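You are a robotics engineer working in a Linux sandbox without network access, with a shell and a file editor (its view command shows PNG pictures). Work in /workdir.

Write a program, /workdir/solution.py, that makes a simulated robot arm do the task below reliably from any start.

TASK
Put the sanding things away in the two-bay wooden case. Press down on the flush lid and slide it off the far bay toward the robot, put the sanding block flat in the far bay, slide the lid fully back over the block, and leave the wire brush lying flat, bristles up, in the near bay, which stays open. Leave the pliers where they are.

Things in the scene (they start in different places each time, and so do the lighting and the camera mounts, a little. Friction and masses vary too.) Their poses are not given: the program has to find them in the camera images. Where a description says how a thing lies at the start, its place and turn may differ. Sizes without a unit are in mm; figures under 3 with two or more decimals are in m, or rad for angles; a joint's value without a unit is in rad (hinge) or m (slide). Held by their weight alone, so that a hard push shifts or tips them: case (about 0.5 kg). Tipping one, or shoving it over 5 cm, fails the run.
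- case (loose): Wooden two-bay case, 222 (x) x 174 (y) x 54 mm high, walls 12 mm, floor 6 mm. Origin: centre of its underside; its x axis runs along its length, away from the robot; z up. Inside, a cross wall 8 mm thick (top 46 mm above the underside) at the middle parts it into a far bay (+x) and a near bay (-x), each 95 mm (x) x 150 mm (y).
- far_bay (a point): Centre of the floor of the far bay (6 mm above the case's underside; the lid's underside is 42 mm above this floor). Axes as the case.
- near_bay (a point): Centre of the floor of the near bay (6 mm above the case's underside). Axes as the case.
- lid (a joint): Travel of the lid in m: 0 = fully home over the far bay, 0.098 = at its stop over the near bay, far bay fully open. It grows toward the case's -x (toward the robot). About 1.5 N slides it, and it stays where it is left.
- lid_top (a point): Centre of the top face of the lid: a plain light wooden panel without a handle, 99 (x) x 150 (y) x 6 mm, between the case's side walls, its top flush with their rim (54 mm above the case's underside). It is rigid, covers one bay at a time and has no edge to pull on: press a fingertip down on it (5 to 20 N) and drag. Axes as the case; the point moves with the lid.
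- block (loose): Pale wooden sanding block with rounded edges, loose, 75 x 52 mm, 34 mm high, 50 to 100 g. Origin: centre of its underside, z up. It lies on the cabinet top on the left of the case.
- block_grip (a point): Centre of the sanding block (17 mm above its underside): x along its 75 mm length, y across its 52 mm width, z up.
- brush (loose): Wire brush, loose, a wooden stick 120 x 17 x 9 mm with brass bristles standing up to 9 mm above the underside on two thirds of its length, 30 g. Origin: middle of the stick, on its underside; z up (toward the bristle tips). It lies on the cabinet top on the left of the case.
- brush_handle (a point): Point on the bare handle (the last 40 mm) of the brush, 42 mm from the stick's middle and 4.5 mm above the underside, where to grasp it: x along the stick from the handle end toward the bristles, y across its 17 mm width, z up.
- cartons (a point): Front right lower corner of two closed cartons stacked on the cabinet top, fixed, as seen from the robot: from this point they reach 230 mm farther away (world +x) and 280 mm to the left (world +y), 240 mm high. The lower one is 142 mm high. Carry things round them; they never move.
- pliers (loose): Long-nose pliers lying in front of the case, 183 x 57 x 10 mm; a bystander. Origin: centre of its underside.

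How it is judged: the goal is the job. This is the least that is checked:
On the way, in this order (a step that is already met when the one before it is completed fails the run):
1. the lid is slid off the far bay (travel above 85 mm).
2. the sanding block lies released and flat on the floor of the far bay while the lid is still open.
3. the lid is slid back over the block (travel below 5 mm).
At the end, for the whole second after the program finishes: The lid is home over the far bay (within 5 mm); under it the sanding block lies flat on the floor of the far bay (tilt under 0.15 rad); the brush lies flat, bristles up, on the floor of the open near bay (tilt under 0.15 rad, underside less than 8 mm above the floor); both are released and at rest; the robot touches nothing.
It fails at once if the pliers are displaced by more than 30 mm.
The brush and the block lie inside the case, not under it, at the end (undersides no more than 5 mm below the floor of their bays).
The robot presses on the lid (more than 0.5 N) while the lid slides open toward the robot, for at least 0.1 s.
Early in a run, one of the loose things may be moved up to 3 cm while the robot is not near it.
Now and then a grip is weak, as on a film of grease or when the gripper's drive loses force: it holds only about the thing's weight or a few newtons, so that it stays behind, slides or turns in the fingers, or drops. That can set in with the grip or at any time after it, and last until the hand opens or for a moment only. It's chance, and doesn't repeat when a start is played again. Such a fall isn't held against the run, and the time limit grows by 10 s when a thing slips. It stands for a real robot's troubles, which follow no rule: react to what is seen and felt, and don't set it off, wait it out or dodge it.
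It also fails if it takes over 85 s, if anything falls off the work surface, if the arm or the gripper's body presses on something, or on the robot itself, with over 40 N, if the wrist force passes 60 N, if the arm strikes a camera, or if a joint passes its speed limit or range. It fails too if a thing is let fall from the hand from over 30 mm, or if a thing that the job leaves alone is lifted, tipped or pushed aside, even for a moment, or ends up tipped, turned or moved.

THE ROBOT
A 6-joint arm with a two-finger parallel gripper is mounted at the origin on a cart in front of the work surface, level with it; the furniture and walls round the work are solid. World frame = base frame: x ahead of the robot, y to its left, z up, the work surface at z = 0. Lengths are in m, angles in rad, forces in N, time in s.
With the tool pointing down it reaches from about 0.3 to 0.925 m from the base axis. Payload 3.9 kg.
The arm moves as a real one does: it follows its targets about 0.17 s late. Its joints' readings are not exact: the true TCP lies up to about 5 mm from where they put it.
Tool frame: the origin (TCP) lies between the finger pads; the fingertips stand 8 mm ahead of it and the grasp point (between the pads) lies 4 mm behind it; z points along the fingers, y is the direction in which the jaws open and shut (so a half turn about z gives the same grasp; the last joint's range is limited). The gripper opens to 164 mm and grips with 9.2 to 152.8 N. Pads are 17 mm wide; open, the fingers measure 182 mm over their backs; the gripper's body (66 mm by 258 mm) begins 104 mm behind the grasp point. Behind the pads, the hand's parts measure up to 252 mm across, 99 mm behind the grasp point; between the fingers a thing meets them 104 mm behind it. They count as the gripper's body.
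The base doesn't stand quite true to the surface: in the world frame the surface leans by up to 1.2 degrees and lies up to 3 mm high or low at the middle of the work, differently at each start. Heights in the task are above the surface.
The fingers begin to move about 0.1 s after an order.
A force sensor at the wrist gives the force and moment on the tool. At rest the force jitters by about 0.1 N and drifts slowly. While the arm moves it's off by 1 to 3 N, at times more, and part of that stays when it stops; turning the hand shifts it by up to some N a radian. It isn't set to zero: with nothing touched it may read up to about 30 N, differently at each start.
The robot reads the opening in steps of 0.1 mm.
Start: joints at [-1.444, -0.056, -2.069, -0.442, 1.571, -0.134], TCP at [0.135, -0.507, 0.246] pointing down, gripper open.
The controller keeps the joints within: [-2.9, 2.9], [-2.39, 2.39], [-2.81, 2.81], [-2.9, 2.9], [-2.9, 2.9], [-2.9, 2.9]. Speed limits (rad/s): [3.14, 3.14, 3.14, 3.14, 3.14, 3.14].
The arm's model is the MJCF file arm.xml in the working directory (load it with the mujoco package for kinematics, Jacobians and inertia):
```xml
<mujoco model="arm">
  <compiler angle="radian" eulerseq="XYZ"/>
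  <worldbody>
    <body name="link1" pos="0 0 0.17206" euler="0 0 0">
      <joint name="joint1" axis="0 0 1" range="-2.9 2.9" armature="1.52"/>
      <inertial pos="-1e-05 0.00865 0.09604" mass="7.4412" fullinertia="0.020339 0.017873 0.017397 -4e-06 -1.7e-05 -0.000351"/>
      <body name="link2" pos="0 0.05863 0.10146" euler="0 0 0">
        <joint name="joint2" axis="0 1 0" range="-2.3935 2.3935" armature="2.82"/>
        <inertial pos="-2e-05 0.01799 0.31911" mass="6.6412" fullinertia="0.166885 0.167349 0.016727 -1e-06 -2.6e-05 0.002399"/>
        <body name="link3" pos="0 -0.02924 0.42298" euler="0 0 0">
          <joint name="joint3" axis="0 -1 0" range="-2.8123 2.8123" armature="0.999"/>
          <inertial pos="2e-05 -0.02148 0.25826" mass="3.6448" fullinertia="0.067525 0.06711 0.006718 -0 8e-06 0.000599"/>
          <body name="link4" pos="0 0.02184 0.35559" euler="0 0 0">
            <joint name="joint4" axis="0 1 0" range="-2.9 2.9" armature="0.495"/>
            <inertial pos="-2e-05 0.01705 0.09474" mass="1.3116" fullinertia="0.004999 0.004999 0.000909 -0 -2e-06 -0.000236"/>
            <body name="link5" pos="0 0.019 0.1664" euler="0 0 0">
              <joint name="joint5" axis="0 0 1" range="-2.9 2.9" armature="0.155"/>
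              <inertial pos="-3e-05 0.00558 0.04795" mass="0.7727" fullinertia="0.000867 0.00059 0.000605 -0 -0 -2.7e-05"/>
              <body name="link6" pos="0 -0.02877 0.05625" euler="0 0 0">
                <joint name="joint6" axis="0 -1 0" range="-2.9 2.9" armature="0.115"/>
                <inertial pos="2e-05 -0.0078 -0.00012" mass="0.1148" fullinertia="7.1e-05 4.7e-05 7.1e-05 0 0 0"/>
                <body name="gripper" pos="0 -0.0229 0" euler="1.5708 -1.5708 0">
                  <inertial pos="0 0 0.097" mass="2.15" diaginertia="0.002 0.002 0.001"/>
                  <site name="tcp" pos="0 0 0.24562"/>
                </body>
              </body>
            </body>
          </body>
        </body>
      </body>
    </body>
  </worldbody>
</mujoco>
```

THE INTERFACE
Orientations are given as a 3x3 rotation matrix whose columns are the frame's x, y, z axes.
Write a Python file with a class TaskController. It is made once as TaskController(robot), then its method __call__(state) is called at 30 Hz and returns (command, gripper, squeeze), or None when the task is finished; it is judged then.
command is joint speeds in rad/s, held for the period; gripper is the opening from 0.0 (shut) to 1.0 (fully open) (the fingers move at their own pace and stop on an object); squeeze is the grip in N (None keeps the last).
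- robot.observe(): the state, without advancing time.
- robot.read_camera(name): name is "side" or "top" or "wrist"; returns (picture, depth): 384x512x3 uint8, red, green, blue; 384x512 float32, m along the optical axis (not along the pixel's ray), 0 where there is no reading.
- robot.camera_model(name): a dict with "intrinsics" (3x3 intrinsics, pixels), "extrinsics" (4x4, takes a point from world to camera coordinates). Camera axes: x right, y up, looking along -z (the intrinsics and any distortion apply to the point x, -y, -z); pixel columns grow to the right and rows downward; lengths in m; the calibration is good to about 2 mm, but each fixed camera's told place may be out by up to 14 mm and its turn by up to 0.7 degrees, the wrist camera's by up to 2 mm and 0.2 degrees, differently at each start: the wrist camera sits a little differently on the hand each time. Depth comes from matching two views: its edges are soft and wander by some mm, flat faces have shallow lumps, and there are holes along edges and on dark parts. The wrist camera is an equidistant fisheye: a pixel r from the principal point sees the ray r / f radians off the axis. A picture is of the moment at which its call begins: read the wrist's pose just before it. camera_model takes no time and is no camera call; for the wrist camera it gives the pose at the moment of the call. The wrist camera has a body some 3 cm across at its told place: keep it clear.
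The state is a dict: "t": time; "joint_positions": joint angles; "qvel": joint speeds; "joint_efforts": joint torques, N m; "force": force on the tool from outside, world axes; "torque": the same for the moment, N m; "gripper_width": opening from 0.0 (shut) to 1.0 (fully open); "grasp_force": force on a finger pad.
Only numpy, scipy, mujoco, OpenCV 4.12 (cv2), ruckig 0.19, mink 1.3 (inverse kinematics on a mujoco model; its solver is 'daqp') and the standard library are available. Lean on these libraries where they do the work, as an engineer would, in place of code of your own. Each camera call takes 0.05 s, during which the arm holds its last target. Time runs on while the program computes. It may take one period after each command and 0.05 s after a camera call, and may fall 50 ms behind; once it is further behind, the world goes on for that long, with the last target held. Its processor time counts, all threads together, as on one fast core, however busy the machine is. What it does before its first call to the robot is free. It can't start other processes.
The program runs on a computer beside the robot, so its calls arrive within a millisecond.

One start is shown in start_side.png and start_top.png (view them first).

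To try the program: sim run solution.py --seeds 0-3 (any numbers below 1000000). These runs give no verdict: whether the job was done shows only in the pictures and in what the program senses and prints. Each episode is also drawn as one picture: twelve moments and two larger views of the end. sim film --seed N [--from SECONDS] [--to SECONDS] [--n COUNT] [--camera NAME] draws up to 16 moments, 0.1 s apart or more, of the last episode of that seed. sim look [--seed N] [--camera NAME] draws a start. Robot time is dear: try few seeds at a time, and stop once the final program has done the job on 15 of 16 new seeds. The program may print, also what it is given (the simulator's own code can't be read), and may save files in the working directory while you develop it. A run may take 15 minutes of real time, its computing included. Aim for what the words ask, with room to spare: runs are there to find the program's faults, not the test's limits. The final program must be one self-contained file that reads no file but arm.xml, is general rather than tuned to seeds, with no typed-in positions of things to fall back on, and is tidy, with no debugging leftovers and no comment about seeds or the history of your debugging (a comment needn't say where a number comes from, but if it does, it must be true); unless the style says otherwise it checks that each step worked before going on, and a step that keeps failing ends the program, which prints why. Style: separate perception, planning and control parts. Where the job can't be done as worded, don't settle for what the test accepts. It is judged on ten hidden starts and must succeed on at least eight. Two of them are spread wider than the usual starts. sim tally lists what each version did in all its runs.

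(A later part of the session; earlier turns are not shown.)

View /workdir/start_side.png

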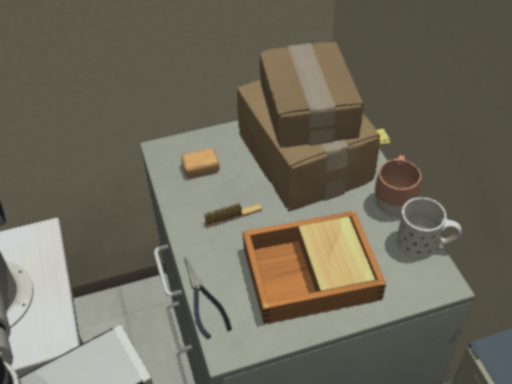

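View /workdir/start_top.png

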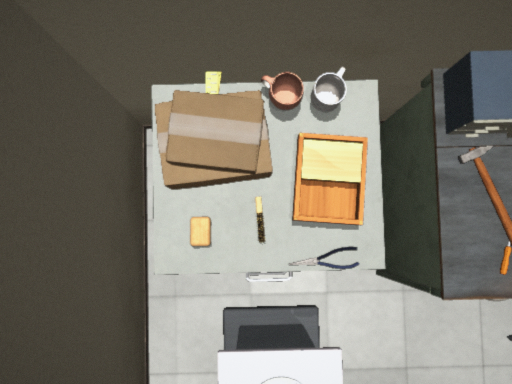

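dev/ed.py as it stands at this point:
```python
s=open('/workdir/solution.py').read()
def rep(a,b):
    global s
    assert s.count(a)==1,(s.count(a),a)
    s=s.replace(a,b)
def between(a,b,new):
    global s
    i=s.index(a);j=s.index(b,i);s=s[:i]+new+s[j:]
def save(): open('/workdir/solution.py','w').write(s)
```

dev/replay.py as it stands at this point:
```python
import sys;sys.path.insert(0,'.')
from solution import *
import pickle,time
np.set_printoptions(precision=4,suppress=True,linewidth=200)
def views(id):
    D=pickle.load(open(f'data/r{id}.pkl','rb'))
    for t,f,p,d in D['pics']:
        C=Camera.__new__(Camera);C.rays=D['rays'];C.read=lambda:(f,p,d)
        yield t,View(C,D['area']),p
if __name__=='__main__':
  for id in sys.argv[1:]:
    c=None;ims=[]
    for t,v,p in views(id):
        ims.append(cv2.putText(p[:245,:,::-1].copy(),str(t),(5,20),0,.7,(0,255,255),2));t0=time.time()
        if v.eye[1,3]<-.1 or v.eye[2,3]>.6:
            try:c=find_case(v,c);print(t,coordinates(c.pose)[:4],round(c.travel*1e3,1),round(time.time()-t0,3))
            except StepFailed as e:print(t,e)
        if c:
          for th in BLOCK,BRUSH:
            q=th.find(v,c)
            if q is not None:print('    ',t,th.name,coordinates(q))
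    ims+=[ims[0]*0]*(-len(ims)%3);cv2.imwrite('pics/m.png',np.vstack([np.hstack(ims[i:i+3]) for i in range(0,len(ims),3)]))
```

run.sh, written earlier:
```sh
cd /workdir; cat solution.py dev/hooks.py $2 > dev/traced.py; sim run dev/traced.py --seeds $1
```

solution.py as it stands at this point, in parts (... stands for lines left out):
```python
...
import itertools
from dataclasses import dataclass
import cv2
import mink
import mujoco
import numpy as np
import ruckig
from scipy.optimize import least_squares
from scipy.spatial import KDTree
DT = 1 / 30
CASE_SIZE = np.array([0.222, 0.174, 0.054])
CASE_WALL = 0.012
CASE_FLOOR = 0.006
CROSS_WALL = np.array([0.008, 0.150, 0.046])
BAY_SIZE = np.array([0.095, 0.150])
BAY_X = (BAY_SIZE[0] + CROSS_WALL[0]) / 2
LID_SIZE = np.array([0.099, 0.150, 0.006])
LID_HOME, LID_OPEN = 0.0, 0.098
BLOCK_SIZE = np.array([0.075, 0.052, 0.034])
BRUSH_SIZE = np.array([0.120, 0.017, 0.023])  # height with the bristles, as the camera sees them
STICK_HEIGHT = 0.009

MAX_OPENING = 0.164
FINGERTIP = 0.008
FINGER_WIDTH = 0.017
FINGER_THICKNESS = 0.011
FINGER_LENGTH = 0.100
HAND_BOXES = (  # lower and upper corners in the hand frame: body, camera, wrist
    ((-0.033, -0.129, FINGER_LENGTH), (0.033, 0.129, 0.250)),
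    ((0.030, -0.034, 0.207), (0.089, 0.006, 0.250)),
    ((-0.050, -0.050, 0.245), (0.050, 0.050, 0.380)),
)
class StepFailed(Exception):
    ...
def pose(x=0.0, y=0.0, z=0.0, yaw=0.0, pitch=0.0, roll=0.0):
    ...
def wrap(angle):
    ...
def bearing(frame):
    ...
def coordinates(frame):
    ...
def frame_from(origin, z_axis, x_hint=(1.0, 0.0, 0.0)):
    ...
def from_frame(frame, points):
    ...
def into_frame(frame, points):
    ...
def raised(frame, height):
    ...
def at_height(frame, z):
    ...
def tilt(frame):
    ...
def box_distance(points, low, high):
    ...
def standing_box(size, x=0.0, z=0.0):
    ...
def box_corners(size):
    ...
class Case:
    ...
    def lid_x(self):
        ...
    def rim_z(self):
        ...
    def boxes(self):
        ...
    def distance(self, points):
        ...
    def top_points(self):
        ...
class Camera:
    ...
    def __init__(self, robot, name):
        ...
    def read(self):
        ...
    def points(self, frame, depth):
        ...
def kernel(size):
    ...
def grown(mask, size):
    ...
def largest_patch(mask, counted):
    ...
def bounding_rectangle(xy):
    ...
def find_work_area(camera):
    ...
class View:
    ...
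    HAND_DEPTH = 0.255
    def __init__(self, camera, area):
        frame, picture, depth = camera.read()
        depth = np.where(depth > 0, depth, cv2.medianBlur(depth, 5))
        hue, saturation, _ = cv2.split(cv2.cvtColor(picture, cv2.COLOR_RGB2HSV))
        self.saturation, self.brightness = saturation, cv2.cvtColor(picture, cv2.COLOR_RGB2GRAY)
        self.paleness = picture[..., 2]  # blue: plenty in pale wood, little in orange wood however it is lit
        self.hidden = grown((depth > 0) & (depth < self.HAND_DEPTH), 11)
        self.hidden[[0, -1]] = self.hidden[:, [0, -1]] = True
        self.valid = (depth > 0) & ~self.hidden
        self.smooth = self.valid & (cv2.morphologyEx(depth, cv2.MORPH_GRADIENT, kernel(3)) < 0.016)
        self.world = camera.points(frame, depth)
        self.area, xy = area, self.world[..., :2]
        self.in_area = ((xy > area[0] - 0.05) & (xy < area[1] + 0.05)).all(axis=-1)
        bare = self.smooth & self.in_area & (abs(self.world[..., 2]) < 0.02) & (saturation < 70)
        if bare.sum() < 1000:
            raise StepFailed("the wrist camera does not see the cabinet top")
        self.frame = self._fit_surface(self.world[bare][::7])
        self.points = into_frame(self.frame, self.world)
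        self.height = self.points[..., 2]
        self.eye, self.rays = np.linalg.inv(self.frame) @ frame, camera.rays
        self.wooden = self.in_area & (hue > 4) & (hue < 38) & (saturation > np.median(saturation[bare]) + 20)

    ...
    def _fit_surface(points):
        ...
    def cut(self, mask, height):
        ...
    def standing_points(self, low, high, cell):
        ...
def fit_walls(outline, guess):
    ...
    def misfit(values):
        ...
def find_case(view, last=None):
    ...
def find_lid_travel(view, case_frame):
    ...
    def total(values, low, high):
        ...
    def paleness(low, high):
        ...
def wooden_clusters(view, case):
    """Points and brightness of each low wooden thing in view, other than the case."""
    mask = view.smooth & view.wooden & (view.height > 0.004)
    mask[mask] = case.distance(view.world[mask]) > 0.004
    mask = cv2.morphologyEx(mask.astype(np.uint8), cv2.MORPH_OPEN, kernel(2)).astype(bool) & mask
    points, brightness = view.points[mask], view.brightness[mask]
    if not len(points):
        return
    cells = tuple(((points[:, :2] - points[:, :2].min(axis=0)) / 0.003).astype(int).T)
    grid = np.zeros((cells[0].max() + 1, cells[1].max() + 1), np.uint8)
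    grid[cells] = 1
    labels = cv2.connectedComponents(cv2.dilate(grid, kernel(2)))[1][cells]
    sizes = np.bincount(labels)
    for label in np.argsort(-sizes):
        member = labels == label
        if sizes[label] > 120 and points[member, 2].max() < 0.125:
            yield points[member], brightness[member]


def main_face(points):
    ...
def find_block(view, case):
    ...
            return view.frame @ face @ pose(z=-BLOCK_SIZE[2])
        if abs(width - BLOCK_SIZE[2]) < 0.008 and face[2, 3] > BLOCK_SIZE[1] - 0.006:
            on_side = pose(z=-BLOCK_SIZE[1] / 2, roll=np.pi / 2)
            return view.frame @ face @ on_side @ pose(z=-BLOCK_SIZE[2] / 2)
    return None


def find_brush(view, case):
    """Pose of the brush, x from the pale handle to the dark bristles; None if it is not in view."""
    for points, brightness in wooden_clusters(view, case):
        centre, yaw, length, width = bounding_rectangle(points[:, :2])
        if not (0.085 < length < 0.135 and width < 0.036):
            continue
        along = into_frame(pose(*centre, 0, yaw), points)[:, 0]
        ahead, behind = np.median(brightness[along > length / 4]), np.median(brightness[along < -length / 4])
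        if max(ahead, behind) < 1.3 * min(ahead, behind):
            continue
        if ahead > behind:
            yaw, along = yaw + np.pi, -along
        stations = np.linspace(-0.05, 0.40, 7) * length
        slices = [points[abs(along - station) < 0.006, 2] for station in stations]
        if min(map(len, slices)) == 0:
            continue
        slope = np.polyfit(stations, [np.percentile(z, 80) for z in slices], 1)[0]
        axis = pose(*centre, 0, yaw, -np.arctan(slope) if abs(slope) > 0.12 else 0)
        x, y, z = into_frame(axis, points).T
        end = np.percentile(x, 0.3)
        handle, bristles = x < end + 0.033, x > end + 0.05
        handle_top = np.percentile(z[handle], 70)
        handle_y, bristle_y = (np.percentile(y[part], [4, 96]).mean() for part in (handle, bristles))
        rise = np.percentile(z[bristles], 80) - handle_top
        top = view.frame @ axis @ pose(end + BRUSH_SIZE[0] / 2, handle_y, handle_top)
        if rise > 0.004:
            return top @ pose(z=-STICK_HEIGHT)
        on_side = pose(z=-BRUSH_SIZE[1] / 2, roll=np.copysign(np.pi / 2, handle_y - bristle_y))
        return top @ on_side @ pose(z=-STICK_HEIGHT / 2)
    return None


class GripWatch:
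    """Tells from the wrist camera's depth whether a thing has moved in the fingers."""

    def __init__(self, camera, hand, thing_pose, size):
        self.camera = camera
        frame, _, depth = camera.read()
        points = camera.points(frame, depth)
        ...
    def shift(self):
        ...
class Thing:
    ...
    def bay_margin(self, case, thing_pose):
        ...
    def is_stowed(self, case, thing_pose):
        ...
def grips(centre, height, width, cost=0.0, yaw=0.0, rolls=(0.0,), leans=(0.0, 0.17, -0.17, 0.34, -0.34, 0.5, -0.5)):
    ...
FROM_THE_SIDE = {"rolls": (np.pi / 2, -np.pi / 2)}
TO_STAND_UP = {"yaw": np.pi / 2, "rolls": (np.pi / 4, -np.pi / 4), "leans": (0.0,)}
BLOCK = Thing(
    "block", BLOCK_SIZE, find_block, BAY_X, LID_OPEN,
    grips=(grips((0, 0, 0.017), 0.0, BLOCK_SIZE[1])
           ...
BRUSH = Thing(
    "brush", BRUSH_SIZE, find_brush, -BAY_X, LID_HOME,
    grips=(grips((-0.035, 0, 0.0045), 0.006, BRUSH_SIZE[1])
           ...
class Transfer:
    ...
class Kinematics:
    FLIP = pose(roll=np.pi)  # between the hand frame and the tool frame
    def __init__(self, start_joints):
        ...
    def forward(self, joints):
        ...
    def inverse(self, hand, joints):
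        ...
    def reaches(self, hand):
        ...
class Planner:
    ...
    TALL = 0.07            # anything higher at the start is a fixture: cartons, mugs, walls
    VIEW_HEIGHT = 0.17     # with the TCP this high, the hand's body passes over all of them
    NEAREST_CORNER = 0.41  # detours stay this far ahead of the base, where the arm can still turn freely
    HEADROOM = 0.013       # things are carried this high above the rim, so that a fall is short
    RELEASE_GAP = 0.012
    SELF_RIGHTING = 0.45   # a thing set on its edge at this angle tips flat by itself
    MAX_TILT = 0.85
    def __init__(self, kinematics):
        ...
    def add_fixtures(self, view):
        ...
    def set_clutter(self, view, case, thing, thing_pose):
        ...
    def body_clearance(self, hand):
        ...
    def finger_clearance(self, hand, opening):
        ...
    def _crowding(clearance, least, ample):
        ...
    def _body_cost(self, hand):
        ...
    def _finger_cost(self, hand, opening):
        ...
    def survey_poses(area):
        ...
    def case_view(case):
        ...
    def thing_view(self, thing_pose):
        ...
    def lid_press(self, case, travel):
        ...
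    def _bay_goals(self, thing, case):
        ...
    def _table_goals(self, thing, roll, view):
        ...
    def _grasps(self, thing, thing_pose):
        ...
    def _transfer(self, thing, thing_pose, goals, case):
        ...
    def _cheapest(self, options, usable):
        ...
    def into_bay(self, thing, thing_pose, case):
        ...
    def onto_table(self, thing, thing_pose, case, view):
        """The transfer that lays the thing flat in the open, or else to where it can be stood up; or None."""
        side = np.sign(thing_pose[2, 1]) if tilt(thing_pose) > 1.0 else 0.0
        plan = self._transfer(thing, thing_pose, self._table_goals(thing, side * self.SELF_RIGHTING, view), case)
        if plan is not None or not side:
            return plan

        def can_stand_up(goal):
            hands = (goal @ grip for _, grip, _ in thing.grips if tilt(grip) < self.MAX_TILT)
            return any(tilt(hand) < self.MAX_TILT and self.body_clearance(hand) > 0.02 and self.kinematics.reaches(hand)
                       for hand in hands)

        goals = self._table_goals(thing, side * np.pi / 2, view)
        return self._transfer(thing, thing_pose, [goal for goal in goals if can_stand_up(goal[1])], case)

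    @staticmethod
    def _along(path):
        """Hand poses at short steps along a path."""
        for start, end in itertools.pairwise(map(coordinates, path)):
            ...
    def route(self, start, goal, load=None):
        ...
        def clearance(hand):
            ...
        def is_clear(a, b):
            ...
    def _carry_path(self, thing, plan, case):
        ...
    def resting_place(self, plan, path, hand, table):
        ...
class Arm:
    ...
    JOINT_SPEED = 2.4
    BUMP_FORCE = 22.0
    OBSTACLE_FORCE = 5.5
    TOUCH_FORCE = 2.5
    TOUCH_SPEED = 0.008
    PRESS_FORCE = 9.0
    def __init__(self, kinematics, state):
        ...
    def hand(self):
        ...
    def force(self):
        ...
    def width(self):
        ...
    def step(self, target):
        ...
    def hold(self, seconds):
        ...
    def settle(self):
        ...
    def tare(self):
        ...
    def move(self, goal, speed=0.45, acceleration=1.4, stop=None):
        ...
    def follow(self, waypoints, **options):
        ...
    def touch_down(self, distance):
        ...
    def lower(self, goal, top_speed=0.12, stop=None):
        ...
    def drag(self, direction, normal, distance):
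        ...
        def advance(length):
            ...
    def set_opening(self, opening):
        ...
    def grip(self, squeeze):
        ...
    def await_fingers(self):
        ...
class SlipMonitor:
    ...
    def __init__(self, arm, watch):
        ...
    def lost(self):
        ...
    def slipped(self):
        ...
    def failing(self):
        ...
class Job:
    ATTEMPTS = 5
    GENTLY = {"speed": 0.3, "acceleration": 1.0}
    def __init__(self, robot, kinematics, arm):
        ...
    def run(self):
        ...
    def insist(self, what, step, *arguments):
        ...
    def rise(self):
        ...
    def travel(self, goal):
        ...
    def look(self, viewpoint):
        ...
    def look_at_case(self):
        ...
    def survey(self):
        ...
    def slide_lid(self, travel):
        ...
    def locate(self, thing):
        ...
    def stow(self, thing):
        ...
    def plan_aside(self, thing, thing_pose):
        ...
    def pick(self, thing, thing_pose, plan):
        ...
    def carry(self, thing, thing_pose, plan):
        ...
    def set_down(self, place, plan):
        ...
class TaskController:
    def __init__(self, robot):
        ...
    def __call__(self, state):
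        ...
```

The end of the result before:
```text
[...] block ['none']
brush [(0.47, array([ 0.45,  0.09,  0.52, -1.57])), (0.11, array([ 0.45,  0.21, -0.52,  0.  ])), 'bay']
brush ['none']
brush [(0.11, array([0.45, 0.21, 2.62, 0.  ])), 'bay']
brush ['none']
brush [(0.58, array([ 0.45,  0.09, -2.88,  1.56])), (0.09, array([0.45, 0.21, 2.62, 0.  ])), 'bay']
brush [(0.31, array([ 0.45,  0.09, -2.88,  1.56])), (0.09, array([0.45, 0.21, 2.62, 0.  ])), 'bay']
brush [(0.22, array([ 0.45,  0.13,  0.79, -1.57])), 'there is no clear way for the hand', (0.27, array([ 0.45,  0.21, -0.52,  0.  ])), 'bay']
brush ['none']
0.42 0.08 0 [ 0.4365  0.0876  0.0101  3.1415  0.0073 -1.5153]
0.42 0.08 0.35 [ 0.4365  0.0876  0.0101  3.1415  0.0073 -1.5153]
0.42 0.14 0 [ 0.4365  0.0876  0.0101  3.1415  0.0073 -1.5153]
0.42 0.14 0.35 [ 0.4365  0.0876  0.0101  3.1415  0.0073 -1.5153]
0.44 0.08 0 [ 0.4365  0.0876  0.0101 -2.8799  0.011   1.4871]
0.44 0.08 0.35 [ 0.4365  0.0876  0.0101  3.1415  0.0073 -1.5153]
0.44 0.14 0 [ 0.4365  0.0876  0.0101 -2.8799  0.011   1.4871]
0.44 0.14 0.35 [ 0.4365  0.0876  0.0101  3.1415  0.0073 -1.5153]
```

```bash
cd /workdir/dev; python - <<'E'
from ed import *
rep('''        goals = self._table_goals(thing, side * np.pi / 2, view)
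''','''        if can_stand_up(thing_pose):
            return None  # it lies well enough already, so shifting it would not help
        goals = self._table_goals(thing, side * np.pi / 2, view)
''')
save()
E
cd ..; bash dev/run.sh 5 dev/side.py | grep -v ' case '
```

```text
seed 5: ran (56.77 s, 0.15 s of it while the program computed)
  peaks (forces smoothed over 0.04 s; joint_speed as a share of its limit): {'wrist_N': 27.4, 'joint_speed': 0.74}
  printed:
    3.33 block (array([ 0.5071,  0.0137,  0.0002, -0.2708, -0.0029,  0.0167]), 'margin -141.4', 'z -0.7')
    3.33 brush (array([ 0.4158,  0.1794,  0.0018,  2.5789, -0.002 , -0.0168]), 'margin -280.9', 'z -1.0')
      touch 7.73 True after 6.1 of 18
    13.28 block (array([ 0.5065,  0.0147,  0.001 , -0.2921, -0.0025,  0.0171]), 'margin -139.7', 'z 0.5')
      plan 0.10s [-0.2951 -0.1724  0.0174] [-0.0844 -0.1754  0.0141] 0.052 0.078 clr [0.03 0.03 0.02]
      touch 21.05 True after 3.9 of 9
    23.15 block (array([ 0.6371, -0.1641,  0.0044, -0.0799, -0.0055,  0.0137]), 'margin 9.8', 'z 5.4')
      touch 26.18 True after 4.4 of 18
    31.8 brush (array([ 0.4176,  0.1821,  0.0036,  2.5606, -0.0038, -0.0198]), 'margin -287.2', 'z 1.4')
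      plan 0.02s [-0.581   0.0038  0.0198] [ 0.3498 -0.0136  0.0149] 0.017 0.043 clr [0.03 0.03 0.02]
      touch 39.52 True after 3.8 of 9
    41.52 brush (array([ 0.4197,  0.1388,  0.003 , -2.8091,  0.0129, -0.0145]), 'margin -239.8', 'z 1.3')
      plan 0.07s [ 1.8908  0.7708 -0.0179] [ 1.5773 -0.7325 -0.01  ] 0.12 0.146 clr [0.03   0.0265 0.02  ]
      touch 51.95 True after 6.3 of 9
    TIPPED 52.88
    54.68 brush None
    54.7 s: attempt 1 to put the brush away failed: the brush is not to be seen.
    54.87 brush None
    54.9 s: attempt 2 to put the brush away failed: the brush is not to be seen.
    55.05 brush None
    55.0 s: attempt 3 to put the brush away failed: the brush is not to be seen.
    55.23 brush None
    55.2 s: attempt 4 to put the brush away failed: the brush is not to be seen.
    55.42 brush None
    55.4 s: attempt 5 to put the brush away failed: the brush is not to be seen.
    Stopped: could not put the brush away: the brush is not to be seen.
    id 618296 herr -0.6 max shift 0.8 {0, 236, 2246}
seed 5 drawn, picture: /workdir/pics/film_21_5.png
1 run
```

```bash
cd /workdir; cat > dev/c2.py <<'E'
from replay import *
V=list(views('618296'));t,v,p=V[-1];c=find_case(v)
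for P,b in wooden_clusters(v,c):
    ce,yaw,l,w=bounding_rectangle(P[:,:2]);al=into_frame(pose(*ce,0,yaw),P)[:,0]
    print(len(P),ce,yaw,l,w,np.percentile(P[:,2],[10,50,90]),np.percentile(b[al>l/4],[10,25,50]),np.percentile(b[al<-l/4],[10,25,50]))
h=cv2.applyColorMap(np.clip((v.height+.005)/.04*255,0,255).astype('u1'),cv2.COLORMAP_TURBO)
cv2.imwrite('pics/m.png',cv2.resize(np.hstack([p[110:220,150:290,::-1],h[110:220,150:290]]),None,fx=5,fy=5))
E
python dev/c2.py
```

View /workdir/pics/m.png

```text
635 [0.4396 0.113 ] 0.019456255975791814 0.11831649780273437 0.03253527450561523 [0.0086 0.0132 0.0156] [104.9  137.25 158.5 ] [169. 180. 192.]
243 [ 0.7799 -0.1357] 1.2590500185415836 0.04646354293823242 0.011395035743713379 [0.0127 0.0399 0.0741] [81.2 90.  93. ] [103.7 106.  109.5]
123 [ 0.7725 -0.0336] 1.560260062574216 0.04155893325805664 0.009068946838378906 [0.0435 0.0529 0.0592] [66. 67. 70.] [77.9  79.75 81.5 ]
```

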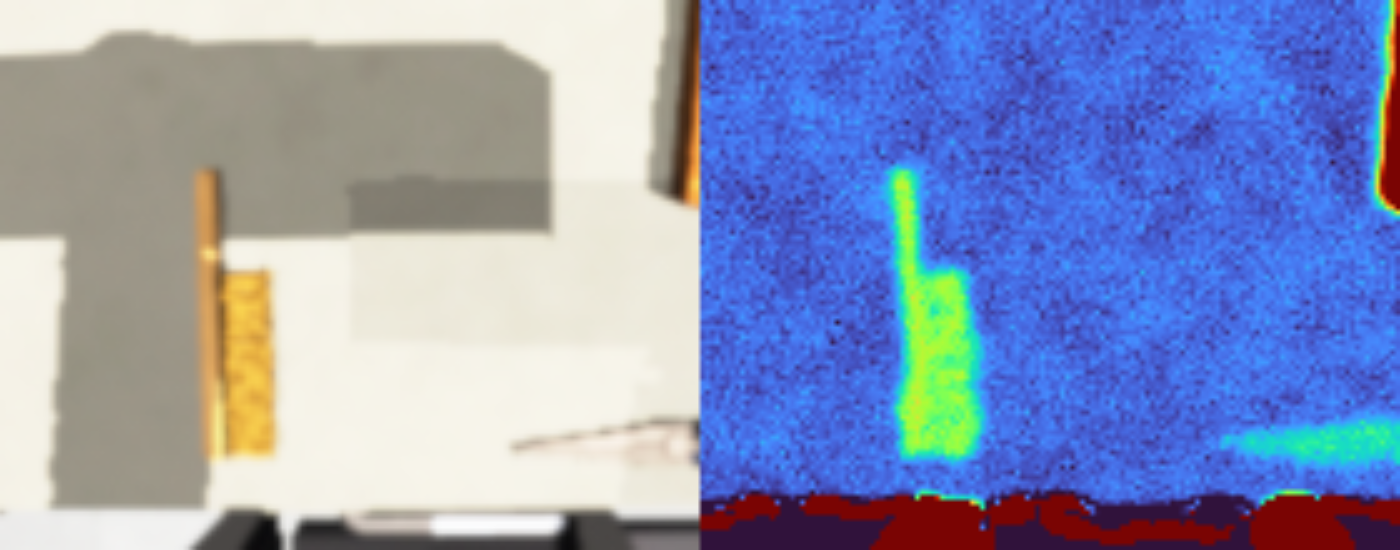

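```bash
cd /workdir; cat > dev/allb.py <<'E'
from replay import *
import glob
out={}
for f in sorted(glob.glob('data/r*.pkl')):
    id=f[6:12];c=None
    for t,v,p in views(id):
        if v.eye[2,3]>.41 and (v.eye[1,3]<-.09 or v.eye[2,3]>.6):
            try:c=find_case(v,c)
            except StepFailed: pass
        if c: q=find_brush(v,c);out[id,t]=None if q is None else coordinates(q)
pickle.dump(out,open(sys.argv[1],'wb'))
E
python dev/allb.py data/old.pk; cd dev; python - <<'E'
from ed import *
between('def find_brush(','class GripWatch','''def brush_profile(points):
    """Station, top height, middle and width of slices across a brush that lies along x."""
    rows = []
    for station in np.arange(-0.052, 0.053, 0.008):
        part = points[abs(points[:, 0] - station) < 0.004]
        if len(part) > 5 and abs(abs(station) - 0.02) > 0.005:  # the bristles begin 20 mm from the middle
            sides = np.percentile(part[:, 1], [4, 96])
            rows.append((station, np.percentile(part[:, 2], 75), sides.mean(), sides[1] - sides[0]))
    return np.reshape(rows, (-1, 4)).T


def find_brush(view, case):
    """Pose of the brush, told by the step in height (on its side: in width) at the bristles; or None."""
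    for points in wooden_clusters(view, case):
        centre, yaw, length, width = bounding_rectangle(points[:, :2])
        if not (0.085 < length < 0.135 and 0.011 < width < 0.042):
            continue
        fits = []
        for heading in (yaw, yaw + np.pi):
            x, top, middle, wide = brush_profile(into_frame(pose(*centre, 0, heading), points))
            tufted = x > -0.02
            if tufted.sum() < 4 or (~tufted).sum() < 2:
                continue
            design = np.column_stack([x, tufted, np.ones(len(x))])
            slope, step, _ = line = np.linalg.lstsq(design, top, rcond=None)[0]
            aside = np.median(middle[~tufted]) - np.median(middle[tufted])
            if step > 0.004:
                fits.append((np.std(design @ line - top), heading, slope, 0.0))
            elif np.median(wide[tufted]) > 2 * np.median(wide[~tufted]):
                fits.append((np.std(design @ line - top), heading, slope, np.copysign(np.pi / 2, aside)))
        if not fits or min(fits)[0] > 0.004:
            continue
        _, heading, slope, roll = min(fits)
        axis = pose(*centre, 0, heading, -np.arctan(slope) if abs(slope) > 0.15 else 0)
        x, y, z = into_frame(axis, points).T
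        end = np.percentile(x, 0.3)
        handle = x < end + 0.033
        top = pose(end + BRUSH_SIZE[0] / 2, np.percentile(y[handle], [4, 96]).mean(), np.percentile(z[handle], 70))
        core = pose(z=-(BRUSH_SIZE[1] if roll else STICK_HEIGHT) / 2, roll=roll)
        return view.frame @ axis @ top @ core @ pose(z=-STICK_HEIGHT / 2)
    return None


''')
rep('''        self.saturation, self.brightness = saturation, cv2.cvtColor(picture, cv2.COLOR_RGB2GRAY)
''','''        self.saturation = saturation
''')
rep('"""Points and brightness of each','"""The points of each')
rep('points, brightness = view.points[mask], view.brightness[mask]','points = view.points[mask]')
rep('yield points[member], brightness[member]','yield points[member]')
rep('0.017, 0.023])','0.017, 0.032])')
save()
E
cd ..; python dev/allb.py data/new.pk; python - <<'E'
import pickle,numpy as np
np.set_printoptions(precision=3,suppress=True)
a,b=(pickle.load(open(f'data/{n}.pk','rb')) for n in('old','new'));n=0
for k in a:
    if a[k] is None and b[k] is None: continue
    if a[k] is None or b[k] is None or abs(a[k]-b[k]).max()>.003: print(k,a[k],b[k])
    else:n+=1
print(n)
E
```

```text
('180121', 32.88) [ 0.474  0.137  0.002  3.064  0.025 -0.01 ] None
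('180121', 43.88) [ 0.595 -0.18   0.01   1.62  -0.002 -0.026] None
('180157', 42.27) [ 0.537 -0.139  0.012  1.385 -0.012 -0.005] None
('180157', 42.45) [ 0.537 -0.139  0.012  1.385 -0.012 -0.005] None
('180224', 4.62) [ 0.423  0.145 -0.     3.084 -0.01   0.005] [ 0.451  0.143  0.002 -0.06   0.306 -0.005]
('180224', 11.27) [ 0.424  0.146 -0.     3.056 -0.01   0.005] None
('180224', 23.38) [ 0.424  0.15  -0.     2.952 -0.009  0.006] [ 0.449  0.139  0.005 -0.191  0.277 -0.006]
('180224', 23.57) [ 0.423  0.144 -0.     3.076 -0.01   0.005] [ 0.448  0.144  0.003 -0.067  0.309 -0.005]
('180224', 30.15) [ 0.424  0.145 -0.     3.062 -0.01   0.005] [ 0.45   0.144  0.003 -0.082  0.277 -0.006]
('180224', 31.63) [ 0.43   0.145  0.002  3.089 -0.01   0.001] None
('180224', 41.93) [ 0.554 -0.141  0.006  1.77   0.002  0.011] None
('180224', 42.12) [ 0.554 -0.143  0.006  1.758  0.002  0.011] None
('229973', 6.23) [ 0.418  0.182  0.003  2.553 -0.004 -0.02 ] None
('242950', 4.53) [0.458 0.168 0.004 2.801 0.002 0.007] [ 0.482  0.16   0.007 -0.343  0.293 -0.007]
('242950', 21.47) [0.458 0.167 0.004 2.792 0.002 0.007] [ 0.479  0.162  0.006 -0.351  0.299 -0.008]
('242950', 39.84) [0.458 0.167 0.004 2.794 0.002 0.007] [ 0.482  0.161  0.006 -0.349  0.292 -0.007]
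('242950', 41.46) [0.461 0.172 0.007 2.841 0.001 0.002] None
('242950', 50.35) [ 0.56  -0.136  0.035  2.686 -0.342  0.007] [ 0.56  -0.136  0.034  2.686 -0.304  0.007]
('242950', 51.5) [ 0.559 -0.134  0.039  2.664 -0.412  0.007] [ 0.558 -0.134  0.035  2.665 -0.315  0.007]
('242950', 61.42) [ 0.571 -0.181  0.013  1.723  0.007  0.001] None
('243104', 38.78) [ 0.511  0.032  0.005  2.669  0.007 -0.02 ] None
('243104', 48.2) [ 0.503 -0.124  0.008  1.951 -0.006 -0.018] None
('243104', 49.15) [ 0.503 -0.125  0.008  1.957 -0.006 -0.018] None
('243147', 49.79) [ 0.476 -0.081  0.06  -3.258 -0.003  0.012] None
('243147', 59.52) [ 0.546 -0.137  0.012  1.689  0.011  0.005] None
('258556', 42.31) [ 0.461  0.015  0.003  2.862  0.008 -0.014] None
('258556', 52.33) [ 0.447 -0.063  0.002  2.958  0.009 -0.011] None
('258556', 58.08) [ 0.448 -0.064  0.002  2.952  0.009 -0.011] None
('258556', 63.83) [ 0.447 -0.065  0.002  2.94   0.009 -0.011] None
('258556', 74.33) [ 0.587 -0.131  0.008  1.409 -0.011 -0.009] None
('258563', 35.29) None [ 0.428  0.223  0.006 -2.583 -0.007 -0.005]
('258563', 37.12) [ 0.435  0.226  0.008 -2.576 -0.004 -0.01 ] None
('258563', 46.33) [ 0.494 -0.153  0.012  2.111 -0.004  0.007] None
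('258563', 51.79) [ 0.5   -0.152  0.012  2.105 -0.005  0.007] None
('258563', 57.09) [ 0.508 -0.152  0.012  2.106 -0.005  0.007] None
('258563', 62.42) [ 0.514 -0.151  0.012  2.094 -0.005  0.007] None
('258590', 18.48) [ 0.417  0.182  0.009  2.502 -0.136 -0.017] None
('258590', 24.89) [ 0.417  0.18   0.002  2.554 -0.002 -0.017] None
('387671', 35.62) [ 0.45   0.278 -0.001  2.991  0.017  0.004] None
('387671', 40.77) [ 0.449  0.279 -0.001  2.963  0.017  0.004] None
('387671', 45.95) [ 0.45   0.279 -0.002  2.966  0.017  0.003] None
('387671', 57.92) [ 0.55  -0.145  0.008  1.37   0.01  -0.016] None
('618296', 13.28) [ 0.417  0.181  0.009  2.525 -0.14  -0.017] None
('618296', 31.8) [ 0.418  0.182  0.004  2.561 -0.004 -0.02 ] None
('618296', 41.52) [ 0.42   0.139  0.003 -2.809  0.013 -0.014] None
('618296', 54.68) None [ 0.438  0.129  0.008  3.14   0.007 -1.586]
('618296', 54.87) None [ 0.438  0.128  0.008  3.153  0.007 -1.586]
('618296', 55.05) None [ 0.438  0.128  0.008  3.157  0.007 -1.586]
('618296', 55.23) None [ 0.438  0.128  0.008  3.135  0.007 -1.586]
('618296', 55.42) None [ 0.437  0.127  0.008  3.161  0.007 -1.586]
('759031', 4.52) [0.461 0.17  0.004 2.74  0.003 0.007] [ 0.485  0.156  0.008 -0.403  0.258 -0.007]
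('759042', 13.28) [ 0.417  0.181  0.009  2.525 -0.14  -0.017] None
('924761', 33.21) [ 0.425 -0.024  0.007 -3.095 -0.006  0.005] None
('924761', 44.01) [ 0.55  -0.154  0.012  1.4    0.007  0.004] None
('924761', 44.19) [ 0.549 -0.155  0.012  1.407  0.007  0.004] None
73
```

```bash
cd /workdir; cat > dev/c3.py <<'E'
from replay import *
np.set_printoptions(precision=1)
for id,ts in [('180121',[32.88]),('387671',[35.62,57.92]),('242950',[51.5]),('924761',[33.21,3.2]),('258563',[37.12]),('258556',[42.31,52.33])]:
  c=None
  for t,v,p in views(id):
    if v.eye[2,3]>.41 and (v.eye[1,3]<-.09 or v.eye[2,3]>.6): c=find_case(v,c)
    if t in ts:
      for P in wooden_clusters(v,c):
        ce,yaw,l,w=bounding_rectangle(P[:,:2])
        if .085<l<.135 and w<.042: 
            r=brush_profile(into_frame(pose(*ce,0,yaw),P))*1e3;print(id,t,round(l*1e3),round(w*1e3),r[1],r[3].round())
E
python dev/c3.py
```

```text
180121 32.88 120 19 [14.8 15.7 15.6 15.3 14.6 12.7 13.2 12.2  8.4  8.2  8.2  8.6] [16. 16. 16. 15. 16. 15. 15. 14. 12. 12. 13. 12.]
387671 35.62 121 19 [16.6 15.6 15.5 14.4 13.8 13.1 12.5 12.9  8.8  8.6  8.5  8.1] [15. 16. 16. 16. 15. 14. 15. 14. 11. 13. 12. 13.]
387671 57.92 120 23 [13.8 14.1 14.5 14.9 19.9 20.1 18.9 20.5 22.1 21.  21.5 23. ] [13. 14. 15. 13. 15. 19. 18. 17. 19. 16. 17. 19.]
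242950 51.5 107 27 [63.8 72.4 72.8 68.  60.2 57.5 53.  50.6 29.8 23.3 19.4 16.7] [15. 18. 13. 14. 22. 13. 14. 15. 23. 16. 12. 12.]
924761 3.2 117 18 [14.4 17.1 16.2 16.4 16.  15.7 15.1 13.   6.9  8.2  8.2  7.8] [14. 16. 16. 18. 16. 17. 16. 14. 10. 10. 10. 10.]
924761 33.21 118 18 [16.1 14.  14.1 12.9 13.4 13.7 12.3 12.8  8.5  8.3  8.5  8.5] [15. 16. 15. 15. 15. 15. 15. 14. 14. 12. 14. 14.]
258563 37.12 118 17 [16.4 15.4 14.9 14.  12.7 13.8 13.2 13.3  8.5  8.5  8.5  8.4] [15. 15. 16. 15. 14. 15. 15. 15. 14. 13. 13. 13.]
258556 42.31 119 18 [17.  17.1 15.1 14.7 14.3 13.3 13.1 13.   8.4  8.7  8.2  8. ] [16. 15. 14. 15. 15. 15. 15. 16. 11. 10. 11. 12.]
258556 52.33 118 18 [16.6 15.5 15.7 14.5 14.  12.2 12.3 12.4  8.3  8.7  8.5  8.6] [16. 16. 16. 15. 16. 15. 15. 15. 11. 12. 13. 13.]
```

```bash
cd /workdir/dev; python - <<'E'
from ed import *
between('def brush_profile(','class GripWatch','''def find_brush(view, case):
    """Pose of the brush, bristles up or on its side; None if it is not in view."""
    for points, brightness in wooden_clusters(view, case):
        centre, yaw, length, width = bounding_rectangle(points[:, :2])
        if not (0.085 < length < 0.135 and 0.011 < width < 0.042):
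            continue
        x, y, z = into_frame(pose(*centre, 0, yaw), points).T
        ahead, behind = x > length / 4, x < -length / 4
        # The end with the bristles is the darker and higher one or, if they point sideways, the wider one.
        darker = np.log(np.median(brightness[behind]) / np.median(brightness[ahead]))
        higher = np.median(z[ahead]) - np.median(z[behind])
        wider = np.log(y[ahead].std() / y[behind].std())
        on_side = width > 0.027 and abs(wider) > 0.95
        vote = 2 * wider if on_side else darker / 0.3 + (higher / 0.005 if abs(higher) < 0.018 else 0)
        if abs(vote) < 1:
            continue
        if vote < 0:
            yaw, x = yaw + np.pi, -x
        stations = np.linspace(-0.05, 0.40, 7) * length
        slices = [z[abs(x - station) < 0.006] for station in stations]
        if min(map(len, slices)) == 0:
            continue
        slope = np.polyfit(stations, [np.percentile(part, 80) for part in slices], 1)[0]
        axis = pose(*centre, 0, yaw, -np.arctan(slope) if abs(slope) > 0.18 else 0)
        x, y, z = into_frame(axis, points).T
        end = np.percentile(x, 0.3)
        handle, bristles = x < end + 0.033, x > end + 0.05
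        handle_y, handle_top = np.percentile(y[handle], [4, 96]).mean(), np.percentile(z[handle], 70)
        if z[handle].std() > 0.006 or not (on_side or np.percentile(z[bristles], 80) > handle_top + 0.003):
            continue
        if on_side:
            core = pose(z=-BRUSH_SIZE[1] / 2, roll=np.copysign(np.pi / 2, handle_y - y[bristles].mean()))
        else:
            core = pose(z=-STICK_HEIGHT / 2)
        top = pose(end + BRUSH_SIZE[0] / 2, handle_y, handle_top)
        return view.frame @ axis @ top @ core @ pose(z=-STICK_HEIGHT / 2)
    return None


''')
rep('''        self.saturation = saturation
''','''        self.saturation, self.brightness = saturation, cv2.cvtColor(picture, cv2.COLOR_RGB2GRAY)
''')
rep('"""The points of each','"""Points and brightness of each')
rep('points = view.points[mask]','points, brightness = view.points[mask], view.brightness[mask]')
rep('yield points[member]','yield points[member], brightness[member]')
save()
E
cd ..; python dev/allb.py data/new.pk; python - <<'E'
import pickle,numpy as np
np.set_printoptions(precision=3,suppress=True)
a,b=(pickle.load(open(f'data/{n}.pk','rb')) for n in('old','new'));n=0
for k in a:
    if a[k] is None and b[k] is None: continue
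    if a[k] is None or b[k] is None or abs(a[k]-b[k]).max()>.003: print(k,a[k],b[k])
    else:n+=1
print(n)
E
bash dev/run.sh 5 dev/side.py | grep -v ' case ' | tail -18
```

```text
('258563', 35.29) None [ 0.428  0.223  0.006 -2.583 -0.007 -0.005]
('258590', 18.48) [ 0.417  0.182  0.009  2.502 -0.136 -0.017] [ 0.418  0.181  0.003  2.5   -0.004 -0.017]
('618296', 13.28) [ 0.417  0.181  0.009  2.525 -0.14  -0.017] [ 0.417  0.181  0.003  2.523 -0.003 -0.017]
('618296', 54.68) None [ 0.438  0.129  0.008  3.14   0.007 -1.586]
('618296', 54.87) None [ 0.438  0.128  0.008  3.153  0.007 -1.586]
('618296', 55.05) None [ 0.438  0.128  0.008  3.157  0.007 -1.586]
('618296', 55.23) None [ 0.438  0.128  0.008  3.135  0.007 -1.586]
('618296', 55.42) None [ 0.437  0.127  0.008  3.161  0.007 -1.586]
('759042', 13.28) [ 0.417  0.181  0.009  2.525 -0.14  -0.017] [ 0.417  0.181  0.003  2.523 -0.003 -0.017]
119
      plan 0.10s [-0.3095 -0.1721  0.0173] [-0.0846 -0.1753  0.0139] 0.052 0.078 clr [0.03 0.03 0.02]
      touch 21.18 True after 4.0 of 9
    23.27 block (array([ 0.6368, -0.164 ,  0.0043, -0.0815, -0.0058,  0.0137]), 'margin 9.9', 'z 5.3')
      touch 26.34 True after 4.4 of 18
    31.86 brush (array([ 0.4177,  0.1837,  0.0036,  2.5306, -0.0049, -0.019 ]), 'margin -290.0', 'z 1.4')
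      plan 0.02s [-0.611   0.0049  0.019 ] [ 0.3498 -0.0128  0.0149] 0.017 0.043 clr [0.0289 0.03   0.02  ]
      touch 39.61 True after 3.9 of 9
    41.61 brush (array([ 0.4212,  0.1385,  0.0029, -2.7822,  0.0136, -0.014 ]), 'margin -240.9', 'z 1.2')
      plan 0.07s [-1.2246 -0.7713  0.0189] [-1.5639  0.7325  0.0105] 0.12 0.146 clr [0.03   0.0266 0.02  ]
    41.6 s: attempt 1 to put the brush away failed: there is no clear way for the hand.
    41.89 brush (array([ 0.4212,  0.1383,  0.0029, -2.7719,  0.0133, -0.0141]), 'margin -241.2', 'z 1.2')
      plan 0.12s [ 0.3697 -0.0133  0.0141] [-1.6522  0.0136  0.0053] 0.017 0.043 clr [0.03 0.03 0.02]
      touch 50.89 True after 3.5 of 9
    53.56 brush (array([ 0.5402, -0.1554,  0.004 ,  1.4568, -0.0138, -0.0048]), 'margin 14.3', 'z 5.5')
    Done: the block is under the closed lid and the brush lies in the near bay.
    id 963278 herr -0.6 max shift 0.7 {240, 259, 2230}
seed 5 drawn, picture: /workdir/pics/film_22_5.png
1 run
```

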